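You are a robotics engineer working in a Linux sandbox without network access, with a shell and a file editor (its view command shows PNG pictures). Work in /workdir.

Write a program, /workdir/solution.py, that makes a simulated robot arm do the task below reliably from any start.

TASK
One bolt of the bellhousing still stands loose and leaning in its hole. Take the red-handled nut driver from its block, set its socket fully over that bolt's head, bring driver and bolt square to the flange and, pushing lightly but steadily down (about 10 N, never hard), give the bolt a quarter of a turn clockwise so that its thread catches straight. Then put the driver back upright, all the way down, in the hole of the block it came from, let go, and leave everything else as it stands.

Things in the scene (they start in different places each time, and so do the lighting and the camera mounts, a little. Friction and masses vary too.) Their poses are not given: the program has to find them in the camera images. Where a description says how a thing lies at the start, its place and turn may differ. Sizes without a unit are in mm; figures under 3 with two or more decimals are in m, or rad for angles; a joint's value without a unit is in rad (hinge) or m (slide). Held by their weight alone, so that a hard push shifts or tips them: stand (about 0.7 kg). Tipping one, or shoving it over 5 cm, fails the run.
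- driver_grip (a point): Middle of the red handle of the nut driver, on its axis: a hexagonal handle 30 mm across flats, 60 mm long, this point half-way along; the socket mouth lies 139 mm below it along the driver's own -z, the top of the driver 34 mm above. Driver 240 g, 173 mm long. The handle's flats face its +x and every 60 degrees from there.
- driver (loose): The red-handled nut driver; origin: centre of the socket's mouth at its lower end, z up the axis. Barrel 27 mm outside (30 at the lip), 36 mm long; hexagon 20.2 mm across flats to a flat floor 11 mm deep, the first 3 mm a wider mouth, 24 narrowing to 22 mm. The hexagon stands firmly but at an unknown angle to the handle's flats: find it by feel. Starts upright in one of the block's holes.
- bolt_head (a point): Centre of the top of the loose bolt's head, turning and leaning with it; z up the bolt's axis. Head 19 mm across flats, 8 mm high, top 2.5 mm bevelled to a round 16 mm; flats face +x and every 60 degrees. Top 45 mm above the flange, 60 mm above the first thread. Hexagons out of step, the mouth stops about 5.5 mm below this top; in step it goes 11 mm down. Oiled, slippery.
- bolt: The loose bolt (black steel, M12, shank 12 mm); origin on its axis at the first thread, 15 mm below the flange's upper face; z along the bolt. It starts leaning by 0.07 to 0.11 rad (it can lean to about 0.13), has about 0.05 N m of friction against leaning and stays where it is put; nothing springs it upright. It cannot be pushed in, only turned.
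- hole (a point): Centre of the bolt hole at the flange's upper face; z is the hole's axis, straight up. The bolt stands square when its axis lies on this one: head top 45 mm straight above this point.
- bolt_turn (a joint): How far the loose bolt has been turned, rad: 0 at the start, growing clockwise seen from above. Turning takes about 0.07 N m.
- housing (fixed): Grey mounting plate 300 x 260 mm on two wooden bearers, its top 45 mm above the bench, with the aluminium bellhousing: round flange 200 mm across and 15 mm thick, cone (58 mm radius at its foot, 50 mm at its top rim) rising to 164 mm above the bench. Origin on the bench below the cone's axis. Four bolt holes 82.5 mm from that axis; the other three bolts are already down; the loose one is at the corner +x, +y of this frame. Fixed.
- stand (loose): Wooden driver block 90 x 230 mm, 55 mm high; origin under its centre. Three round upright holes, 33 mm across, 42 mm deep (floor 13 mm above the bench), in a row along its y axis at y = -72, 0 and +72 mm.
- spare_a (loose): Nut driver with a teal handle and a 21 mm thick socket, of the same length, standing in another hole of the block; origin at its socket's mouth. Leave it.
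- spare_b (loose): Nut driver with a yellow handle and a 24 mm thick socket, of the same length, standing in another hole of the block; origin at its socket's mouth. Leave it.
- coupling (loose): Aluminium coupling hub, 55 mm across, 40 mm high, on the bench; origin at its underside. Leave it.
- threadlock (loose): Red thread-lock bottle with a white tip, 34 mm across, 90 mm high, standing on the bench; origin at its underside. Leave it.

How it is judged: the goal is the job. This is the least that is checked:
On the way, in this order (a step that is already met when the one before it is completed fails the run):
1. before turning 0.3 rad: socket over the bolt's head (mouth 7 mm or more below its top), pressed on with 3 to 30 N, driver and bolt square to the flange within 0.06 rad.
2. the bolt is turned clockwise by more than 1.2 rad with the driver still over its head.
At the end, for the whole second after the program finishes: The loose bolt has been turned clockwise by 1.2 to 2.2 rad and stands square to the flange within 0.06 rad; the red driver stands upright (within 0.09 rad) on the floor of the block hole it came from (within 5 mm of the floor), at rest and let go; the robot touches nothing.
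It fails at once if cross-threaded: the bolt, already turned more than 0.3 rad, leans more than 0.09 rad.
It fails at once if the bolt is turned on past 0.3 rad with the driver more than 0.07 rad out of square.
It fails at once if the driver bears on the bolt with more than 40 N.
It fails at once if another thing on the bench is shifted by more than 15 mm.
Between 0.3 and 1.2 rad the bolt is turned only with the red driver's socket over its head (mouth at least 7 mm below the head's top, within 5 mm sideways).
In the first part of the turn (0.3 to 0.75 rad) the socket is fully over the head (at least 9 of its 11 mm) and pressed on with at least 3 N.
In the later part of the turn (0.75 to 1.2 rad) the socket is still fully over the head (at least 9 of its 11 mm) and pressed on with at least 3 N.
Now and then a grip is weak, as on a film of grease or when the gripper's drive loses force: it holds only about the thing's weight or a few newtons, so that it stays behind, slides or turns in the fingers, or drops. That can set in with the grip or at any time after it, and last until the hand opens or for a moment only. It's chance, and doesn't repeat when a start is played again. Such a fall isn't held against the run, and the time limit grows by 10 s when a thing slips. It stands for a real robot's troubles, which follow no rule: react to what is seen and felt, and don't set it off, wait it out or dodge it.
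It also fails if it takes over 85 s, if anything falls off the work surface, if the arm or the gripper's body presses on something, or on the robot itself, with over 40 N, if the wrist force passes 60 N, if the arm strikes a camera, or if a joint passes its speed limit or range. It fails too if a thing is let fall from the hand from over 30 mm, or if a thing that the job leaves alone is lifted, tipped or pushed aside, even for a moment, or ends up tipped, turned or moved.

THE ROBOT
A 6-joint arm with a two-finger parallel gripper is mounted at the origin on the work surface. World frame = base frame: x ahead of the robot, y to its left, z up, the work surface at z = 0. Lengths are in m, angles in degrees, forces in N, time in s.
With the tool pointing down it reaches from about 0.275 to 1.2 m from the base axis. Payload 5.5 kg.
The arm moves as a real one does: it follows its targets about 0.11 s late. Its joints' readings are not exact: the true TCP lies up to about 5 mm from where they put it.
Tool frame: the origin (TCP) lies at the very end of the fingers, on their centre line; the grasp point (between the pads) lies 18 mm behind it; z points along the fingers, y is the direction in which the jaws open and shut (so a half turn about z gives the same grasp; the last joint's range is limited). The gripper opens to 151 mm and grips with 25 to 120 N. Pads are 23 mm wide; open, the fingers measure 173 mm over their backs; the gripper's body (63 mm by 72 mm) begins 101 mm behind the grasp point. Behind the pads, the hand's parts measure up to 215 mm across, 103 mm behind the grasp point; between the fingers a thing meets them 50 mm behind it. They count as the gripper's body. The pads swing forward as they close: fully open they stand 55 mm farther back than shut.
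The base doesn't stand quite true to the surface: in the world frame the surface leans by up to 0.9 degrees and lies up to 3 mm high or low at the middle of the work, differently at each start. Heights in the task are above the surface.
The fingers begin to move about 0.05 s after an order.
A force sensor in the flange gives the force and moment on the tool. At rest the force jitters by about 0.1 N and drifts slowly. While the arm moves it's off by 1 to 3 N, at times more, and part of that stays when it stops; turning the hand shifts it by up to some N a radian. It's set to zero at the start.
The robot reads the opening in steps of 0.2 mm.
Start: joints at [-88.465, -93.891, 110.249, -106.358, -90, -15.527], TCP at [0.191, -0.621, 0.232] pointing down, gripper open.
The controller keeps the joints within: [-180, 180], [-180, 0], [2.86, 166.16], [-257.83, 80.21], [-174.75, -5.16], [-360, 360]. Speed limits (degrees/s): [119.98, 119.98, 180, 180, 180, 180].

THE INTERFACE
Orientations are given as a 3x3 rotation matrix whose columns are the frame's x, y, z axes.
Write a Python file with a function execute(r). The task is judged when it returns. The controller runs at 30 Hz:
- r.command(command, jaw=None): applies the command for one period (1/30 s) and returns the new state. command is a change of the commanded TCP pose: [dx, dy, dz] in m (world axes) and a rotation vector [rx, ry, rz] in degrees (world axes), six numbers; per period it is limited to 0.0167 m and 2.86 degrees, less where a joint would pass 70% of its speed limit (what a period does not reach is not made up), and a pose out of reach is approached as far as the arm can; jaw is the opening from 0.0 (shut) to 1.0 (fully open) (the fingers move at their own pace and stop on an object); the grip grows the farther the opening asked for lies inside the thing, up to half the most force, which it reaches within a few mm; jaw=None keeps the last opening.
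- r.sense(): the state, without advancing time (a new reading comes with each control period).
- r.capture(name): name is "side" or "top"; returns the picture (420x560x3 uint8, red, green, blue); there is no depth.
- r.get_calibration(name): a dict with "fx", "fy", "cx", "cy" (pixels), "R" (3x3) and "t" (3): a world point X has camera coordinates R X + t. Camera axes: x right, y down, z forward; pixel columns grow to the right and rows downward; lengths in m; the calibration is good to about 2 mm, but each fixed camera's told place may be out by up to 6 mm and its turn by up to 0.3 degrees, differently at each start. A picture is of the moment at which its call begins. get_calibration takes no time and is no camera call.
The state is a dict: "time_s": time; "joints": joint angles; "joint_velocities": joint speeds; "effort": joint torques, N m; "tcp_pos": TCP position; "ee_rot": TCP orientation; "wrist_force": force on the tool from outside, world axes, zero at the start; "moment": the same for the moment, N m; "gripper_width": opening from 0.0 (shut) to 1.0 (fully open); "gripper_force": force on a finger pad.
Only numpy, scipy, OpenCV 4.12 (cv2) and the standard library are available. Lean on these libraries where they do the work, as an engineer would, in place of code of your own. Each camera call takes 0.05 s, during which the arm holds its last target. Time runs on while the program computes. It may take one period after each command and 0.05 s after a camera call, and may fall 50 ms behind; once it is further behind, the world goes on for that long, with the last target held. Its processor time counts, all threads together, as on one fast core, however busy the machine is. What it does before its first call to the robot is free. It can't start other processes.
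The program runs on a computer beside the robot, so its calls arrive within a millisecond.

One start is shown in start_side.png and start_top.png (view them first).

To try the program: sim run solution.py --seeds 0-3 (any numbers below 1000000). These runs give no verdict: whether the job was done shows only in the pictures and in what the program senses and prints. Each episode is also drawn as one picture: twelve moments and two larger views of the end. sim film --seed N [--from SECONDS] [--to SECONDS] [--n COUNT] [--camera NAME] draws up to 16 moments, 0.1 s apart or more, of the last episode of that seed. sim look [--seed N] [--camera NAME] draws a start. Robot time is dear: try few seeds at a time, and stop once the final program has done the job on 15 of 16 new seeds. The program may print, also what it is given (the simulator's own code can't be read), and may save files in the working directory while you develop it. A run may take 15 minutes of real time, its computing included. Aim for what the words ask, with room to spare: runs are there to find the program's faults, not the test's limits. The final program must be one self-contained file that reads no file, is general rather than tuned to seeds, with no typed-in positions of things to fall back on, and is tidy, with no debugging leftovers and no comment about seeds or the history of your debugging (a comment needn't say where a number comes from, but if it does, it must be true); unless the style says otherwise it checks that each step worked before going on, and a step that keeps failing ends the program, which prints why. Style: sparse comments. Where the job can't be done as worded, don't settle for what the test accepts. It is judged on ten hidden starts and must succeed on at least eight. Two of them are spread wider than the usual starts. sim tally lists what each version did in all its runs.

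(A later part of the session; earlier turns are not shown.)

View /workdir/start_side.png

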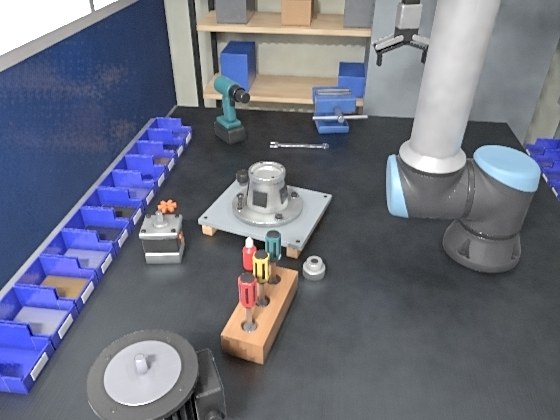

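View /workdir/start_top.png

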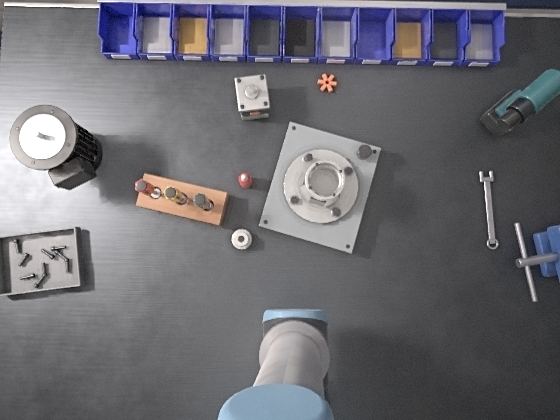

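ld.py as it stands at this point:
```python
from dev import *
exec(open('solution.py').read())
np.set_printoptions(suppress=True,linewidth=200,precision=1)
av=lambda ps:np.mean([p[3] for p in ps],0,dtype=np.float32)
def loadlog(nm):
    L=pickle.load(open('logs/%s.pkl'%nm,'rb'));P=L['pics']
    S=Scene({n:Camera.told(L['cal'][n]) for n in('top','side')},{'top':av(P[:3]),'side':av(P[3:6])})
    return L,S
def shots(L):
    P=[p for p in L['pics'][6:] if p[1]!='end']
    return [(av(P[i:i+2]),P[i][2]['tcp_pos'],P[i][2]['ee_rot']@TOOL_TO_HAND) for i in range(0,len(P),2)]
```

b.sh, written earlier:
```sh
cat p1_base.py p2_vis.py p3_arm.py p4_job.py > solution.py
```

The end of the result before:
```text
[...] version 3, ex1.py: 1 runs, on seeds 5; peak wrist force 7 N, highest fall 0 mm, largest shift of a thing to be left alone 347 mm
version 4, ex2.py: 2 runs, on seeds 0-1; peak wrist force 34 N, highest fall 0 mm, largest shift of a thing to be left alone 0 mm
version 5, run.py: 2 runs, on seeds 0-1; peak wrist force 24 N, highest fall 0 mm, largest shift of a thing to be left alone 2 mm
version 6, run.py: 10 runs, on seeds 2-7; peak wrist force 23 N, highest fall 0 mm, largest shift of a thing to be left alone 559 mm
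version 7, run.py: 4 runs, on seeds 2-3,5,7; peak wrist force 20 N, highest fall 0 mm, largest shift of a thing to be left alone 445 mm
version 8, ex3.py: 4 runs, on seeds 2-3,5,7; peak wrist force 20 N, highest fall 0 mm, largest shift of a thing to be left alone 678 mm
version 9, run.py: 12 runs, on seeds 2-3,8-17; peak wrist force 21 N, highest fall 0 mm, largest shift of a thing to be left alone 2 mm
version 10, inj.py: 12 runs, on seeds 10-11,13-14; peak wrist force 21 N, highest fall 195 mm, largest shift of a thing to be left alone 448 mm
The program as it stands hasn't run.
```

```bash
cd /workdir && sh b.sh && cat > t21.py <<'E'
from ld import *
import ld
ims=[];i2=[];i3=[]
_fh=flats_heading
def fh(cam,img,cap): fh.cap=cap;return _fh(cam,img,cap)
ld.flats_heading=fh
_fl=find_lean
def fl(*a):
    r=_fl(*a);fl.s=r[1];return r
ld.find_lean=fl
for f in sorted(glob.glob('data/c*.pkl')):
    d=pickle.load(open(f,'rb'));t=time.time()
    try: S=Scene({n:Camera.told(d[n+'_cal']) for n in('top','side')},{n:np.mean(d[n],0,dtype=np.float32) for n in('top','side')})
    except Failure as e: print(f,'FAIL',e);continue
    print(f[5:8],'H',S.housing[:3]*1e3,'%5.0f'%np.degrees(S.housing[3]),'B',S.cap*1e3,'%5.0f'%np.degrees(S.block[3]),'slot %4.0f'%(S.slot[1]*1e3),'lean %.3f sh %.2f'%(np.linalg.norm(S.lean)/.06,fl.s),'flats %4.0f'%np.degrees(wrap(S.flats-S.block[3],np.pi/3)),'%.2fs'%(time.time()-t))
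    c=S.told['side'];P=np.vstack([circle(fh.cap,.0125,16)[0]]+[fh.cap+ring(.0152,z,6,S.flats)[[0,1,5]] for z in(-.015,-.03,-.05)])
    ims.append(view(S.images['side'],c.project(fh.cap-.03*UP),20,5,[c.project(P)]))
    c=S.told['top'];h=place(S.housing_as_seen['top'],HEAD+S.lean)
    i2.append(view(S.images['top'],c.project(h),14,7,[c.project(circle(h,.0095,16)[0])]))
sheet(ims[12:],10,'t');sheet(i2[12:],10,'t2')
E
python3 t21.py
```

```text
c00 H [ 446.  -248.4   -0.7]   -28 B [463.7 411.2 186.5]    -3 slot   72 lean 0.081 sh 1.00 flats  -29 0.83s
c01 H [ 610.9 -203.5   -2.5]    26 B [569.1 398.3 183.4]   -14 slot    0 lean 0.068 sh 0.98 flats    3 0.80s
c02 H [ 582.2 -107.1   -1.2]   -24 B [604.  138.  182.6]    -2 slot  -72 lean 0.088 sh 0.93 flats   -1 0.71s
c03 H [ 501.3 -297.5    0.4]     5 B [455.2 415.4 184. ]   -10 slot    0 lean 0.082 sh 0.97 flats   -2 0.71s
c04 H [ 577.2 -214.1   -1. ]   -23 B [638.5 247.2 187.6]     3 slot  -72 lean 0.097 sh 0.83 flats  -29 0.73s
c05 H [ 518.  -117.7    0.3]   -16 B [495.4 314.2 187. ]    -9 slot    0 lean 0.082 sh 0.90 flats  -15 0.78s
c06 H [615.1 -86.6   1.9]    -7 B [559.1 151.6 186.3]    -5 slot  -72 lean 0.084 sh 0.95 flats   23 0.80s
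c07 H [ 622.4 -109.7   -3.1]   -13 B [608.4 217.2 184. ]   -10 slot    0 lean 0.109 sh 1.00 flats  -18 0.79s
c08 H [ 573.1 -197.     1.3]    16 B [558.1 320.  183.6]    -0 slot    0 lean 0.065 sh 1.00 flats  -10 0.77s
c09 H [ 615.6 -130.4   -2.8]    16 B [481.7 357.4 181. ]    20 slot   72 lean 0.080 sh 1.00 flats  -22 0.79s
c10 H [ 465.  -228.3    0.1]   -27 B [533.1 474.5 179.8]   -27 slot   72 lean 0.096 sh 0.90 flats   -3 0.79s
c11 H [ 595.1 -227.6   -3.6]   -20 B [450.8 237.  183.5]    20 slot    0 lean 0.087 sh 0.93 flats  -10 0.75s
c12 H [ 556.  -229.1   -1.4]   -11 B [623.4 356.  184.9]     9 slot   72 lean 0.080 sh 1.00 flats   -9 0.63s
c13 H [ 492.8 -156.5    0.5]     5 B [596.9 325.1 182.2]    -9 slot   72 lean 0.089 sh 0.95 flats    9 0.49s
c14 H [ 582.4 -159.1   -1.8]   -26 B [594.  321.  179.8]     7 slot   72 lean 0.090 sh 1.00 flats  -10 0.49s
c15 H [442.7 -88.9  -1.9]    21 B [431.2 448.1 183.1]    15 slot   72 lean 0.077 sh 0.90 flats   13 0.48s
c16 H [625.3 -45.1  -1.8]   -21 B [436.2 350.5 185. ]    14 slot    0 lean 0.082 sh 0.93 flats    4 0.48s
c17 H [ 617.7 -297.2   -1.7]    -2 B [532.8 243.6 183.5]   -11 slot  -72 lean 0.074 sh 0.85 flats  -29 0.61s
c18 H [ 567.8 -116.1    0.5]     0 B [422.8 402.9 184.8]    14 slot    0 lean 0.088 sh 0.85 flats   14 0.60s
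c19 H [ 546.5 -214.7   -0.4]    13 B [634.7 221.8 180.8]    22 slot    0 lean 0.069 sh 1.00 flats  -16 0.60s
c20 H [ 648.5 -129.5    1.1]    -9 B [606.2 206.7 186.9]   -13 slot  -72 lean 0.096 sh 0.97 flats    3 0.61s
c21 H [621.5 -89.9   2.5]   -10 B [442.8 324.5 180.1]    12 slot   72 lean 0.074 sh 0.73 flats    1 0.59s
c22 H [ 617.6 -110.1    3.2]     0 B [515.8 398.5 185.7]    11 slot   72 lean 0.096 sh 0.80 flats  -17 0.57s
c23 H [ 499.6 -331.7    3.1]     9 B [673.2 202.  183.6]    23 slot  -72 lean 0.079 sh 0.95 flats   14 0.48s
c24 H [ 478.1 -126.1    1.3]   -28 B [478.5 381.  180.7]     1 slot   72 lean 0.091 sh 0.95 flats   17 0.46s
c25 H [ 543.7 -261.6    2.8]    12 B [478.5 234.4 183.5]    -6 slot    0 lean 0.087 sh 0.97 flats   28 0.49s
c26 H [ 601.3 -316.8    0.3]     6 B [505.1 372.  187.3]    -7 slot  -72 lean 0.081 sh 1.00 flats    7 0.55s
c27 H [642.3 -89.7  -0.8]    18 B [399.1 202.7 182.7]    -9 slot    0 lean 0.119 sh 0.95 flats  -16 0.48s
c28 H [ 497.3 -113.3    0.5]    26 B [531.9 344.7 186.1]   -24 slot   72 lean 0.075 sh 1.00 flats  -20 0.48s
c29 H [ 487.1 -167.5   -2.1]    -8 B [485. 372. 186.]    -1 slot   72 lean 0.081 sh 0.98 flats   -9 0.48s
c30 H [ 536.2 -129.5   -1. ]   -16 B [421.9 251.5 184.3]    29 slot   72 lean 0.099 sh 0.97 flats   19 0.48s
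c31 H [ 574.4 -235.8   -3.3]   -21 B [461.1 199.4 182.5]    -6 slot    0 lean 0.101 sh 0.98 flats   20 0.72s
c32 H [ 539.3 -273.1   -0.7]     9 B [568.2 319.6 176.5]   -16 slot    0 lean 0.059 sh 1.00 flats   -0 0.77s
c33 H [ 615.3 -305.7   -1.4]     4 B [482.7 220.7 183.9]   -15 slot  -72 lean 0.069 sh 1.00 flats   14 0.77s
c34 H [ 461. -167.    2.]   -17 B [485.9 351.5 182.5]    11 slot    0 lean 0.085 sh 0.95 flats    5 0.74s
c35 H [ 438.  -260.1    1.5]   -18 B [492.1 506.6 191.7]     5 slot   72 lean 0.073 sh 1.00 flats  -14 0.76s
c36 H [ 449.5 -223.8   -1.7]    14 B [645.  246.2 181.6]     0 slot    0 lean 0.070 sh 0.98 flats  -19 0.76s
c37 H [ 445.7 -268.9   -0.1]   -18 B [386.8 409.5 183.4]    36 slot    0 lean 0.081 sh 1.00 flats   11 0.75s
c38 H [ 559.3 -157.4    2.5]    28 B [412.3 287.1 182.4]     3 slot  -72 lean 0.083 sh 1.00 flats  -23 0.72s
c39 H [ 537.  -202.1    1.4]    23 B [500.6 213.8 186.8]     1 slot  -72 lean 0.068 sh 0.93 flats  -17 0.76s
c40 H [ 501.  -267.8   -1.1]    -5 B [429.1 453.1 185.8]    23 slot   72 lean 0.075 sh 0.95 flats   -8 0.75s
c41 H [ 591.3 -190.4    3.6]    23 B [498.8 379.5 188.9]   -19 slot   72 lean 0.085 sh 0.85 flats   24 0.70s
c42 H [ 467.5 -328.7   -0.6]    -5 B [576.7 307.9 187.4]     3 slot   72 lean 0.077 sh 0.83 flats   14 0.58s
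c43 H [ 556.6 -178.5   -1.4]   -20 B [467.6 426.7 180.5]     6 slot   72 lean 0.099 sh 0.97 flats   11 0.54s
c44 H [ 429.9 -101.4    2.1]    22 B [539.3 333.2 184.3]     8 slot   72 lean 0.101 sh 0.95 flats   26 0.51s
c45 H [ 573.9 -247.5    2.1]     4 B [465.4 411.1 182.3]    30 slot   72 lean 0.092 sh 0.82 flats   15 0.52s
c46 H [ 526.5 -228.6   -2.6]    16 B [410.1 364.4 185.8]    20 slot   72 lean 0.061 sh 1.00 flats  -10 0.49s
c47 H [ 518.4 -214.     1.7]    28 B [419.6 441.2 178.5]    29 slot   72 lean 0.066 sh 0.82 flats  -23 0.48s
c48 H [ 433.4 -334.6   -3.1]    -7 B [585.6 342.7 185.6]   -24 slot    0 lean 0.059 sh 1.00 flats  -21 0.49s
c49 H [ 471.8 -227.8    1.5]     7 B [504.1 351.8 183.6]    -0 slot    0 lean 0.066 sh 0.97 flats   18 0.50s
c50 H [ 594.9 -227.1   -1.3]    25 B [626.6 281.  179.6]   -19 slot    0 lean 0.081 sh 0.85 flats  -15 0.49s
c51 H [478.7 -86.7   0.3]   -24 B [469.8 450.  184.3]     4 slot   72 lean 0.089 sh 0.98 flats  -20 0.49s
```

View /workdir/pics/t.png

View /workdir/pics/t2.png

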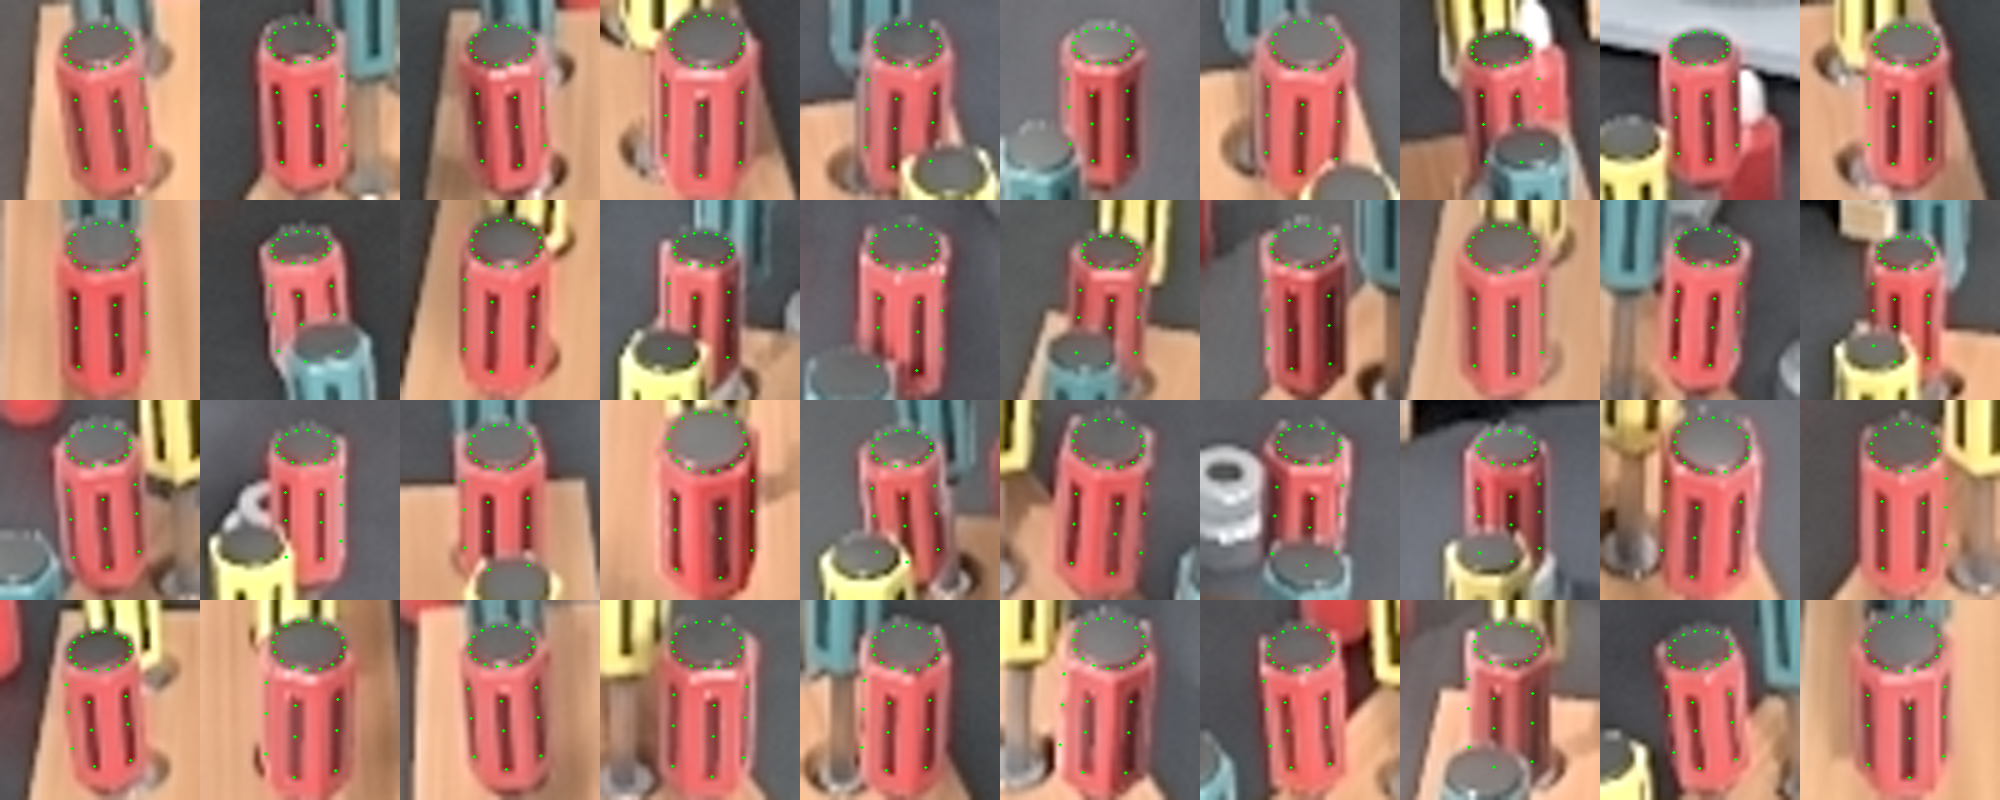

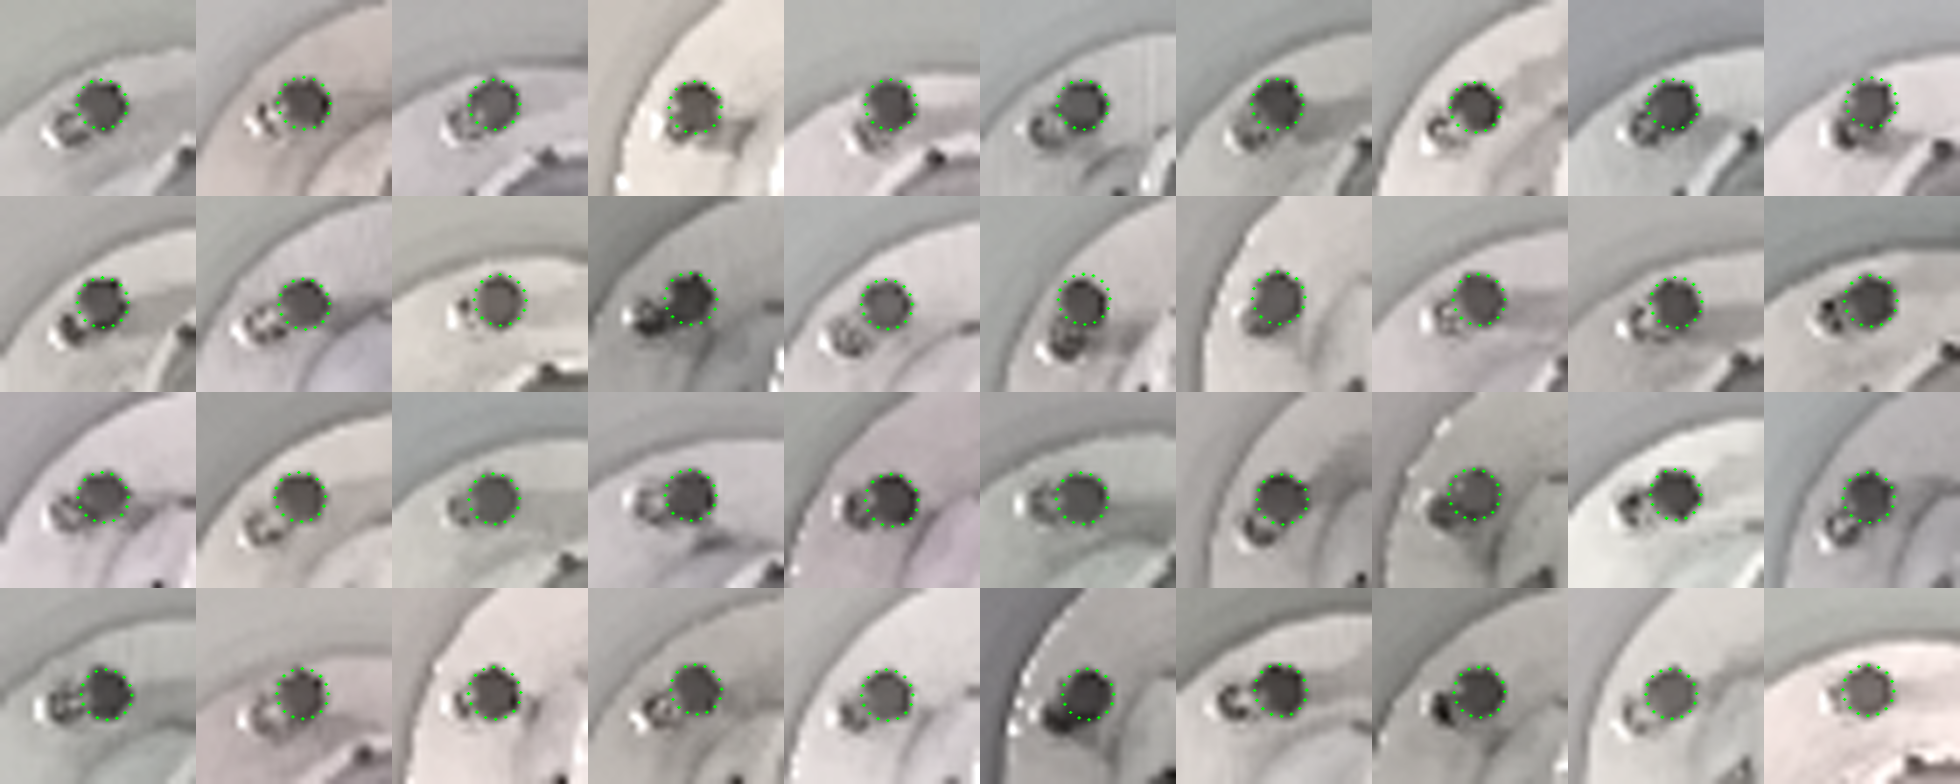

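```bash
cd /workdir && cat pl.py rec.py; python3 - <<'E'
import pickle
L=pickle.load(open('logs/2b471.pkl','rb'));print(L.keys())
for p in L['pics']: print(p[0],p[1],round(p[2]['time_s'],1),end=' | ')
E
sim film --seed 14 --from 37 --to 49 --n 16 --camera side
```

```text
import sys
from dev import *
L=pickle.load(open('logs/%s.pkl'%sys.argv[1],'rb'));log=L['log']
t0,t1=(float(sys.argv[2]),float(sys.argv[3])) if len(sys.argv)>2 else (0,999)
log=[l for l in log if t0<=l['time_s']<=t1]
g=lambda k:np.array([l[k] for l in log])
p=g('tcp_pos');yaw=np.degrees(np.unwrap(np.arctan2(-g('ee_rot')[:,1,1],-g('ee_rot')[:,0,1])))
plot(g('time_s'),[('F',g('wrist_force')),('M',g('moment')[:,:2]),('Mz',g('moment')[:,2]),('xy',(p[:,:2]-p[len(p)//2,:2])*1e3),('z',p[:,2]*1e3),('yaw',yaw),('grip,w',np.c_[g('gripper_force'),np.clip(g('gripper_width')*151,0,70)])],'p',g('tag'))
import pickle,os,hashlib,builtins
import numpy as np, cv2
class Rec:
    def __init__(s,r):
        s.r=r;s.log=[];s.pics=[];s.tag='';s.notes={}
        s.cal={n:r.get_calibration(n) for n in('top','side')}
        s.name=hashlib.md5(np.array(s.cal['top']['t']).tobytes()).hexdigest()[:5]
        s.cmd=np.array(r.sense()['tcp_pos'])
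        print('LOG',s.name)
    def command(s,c,jaw=None):
        st=s.r.command(c,jaw);s.cmd=s.cmd+c[:3];s.log.append(dict(st,cmd=s.cmd,tag=s.tag,jaw=jaw));return st
    def sense(s): return s.r.sense()
    def capture(s,n):
        st=s.r.sense();im=s.r.capture(n);s.pics.append((n,s.tag,st,im));return im
    def get_calibration(s,n): return s.cal[n]
    def save(s):
        os.makedirs('/workdir/logs',exist_ok=True)
        pickle.dump(dict(log=s.log,pics=s.pics[:80],cal=s.cal,notes=s.notes),open('/workdir/logs/%s.pkl'%s.name,'wb'))
dict_keys(['log', 'pics', 'cal', 'notes'])
top  0.0 | top  0.1 | top  0.1 | side  0.1 | side  0.2 | side  0.2 | side width 19.8 | side width 19.9 | side redtop 20.7 | side redtop 20.8 | side redtop 24.4 | side redtop 24.4 | side look 26.3 | side look 26.4 | side hex 33.7 | side hex 33.8 | side bolt 39.8 | side bolt 39.9 | side look 43.5 | side look 43.5 | side down 50.5 | side down 50.6 | side down 50.6 | top the 53.9 | top the 53.9 | top the 54.0 | side the 54.0 | side the 54.0 | side the 54.1 | side plan 64.5 | side plan 64.6 | side down 71.7 | side down 71.7 | side down 71.8 | top end 74.4 | top end 74.5 | top end 74.5 | side end 74.5 | side end 74.6 | picture: /workdir/pics/part_1_14.png
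```

View /workdir/pics/part_1_14.png

```bash
cd /workdir && python3 pl.py 2b471 40 52
```

View /workdir/pics/p.png

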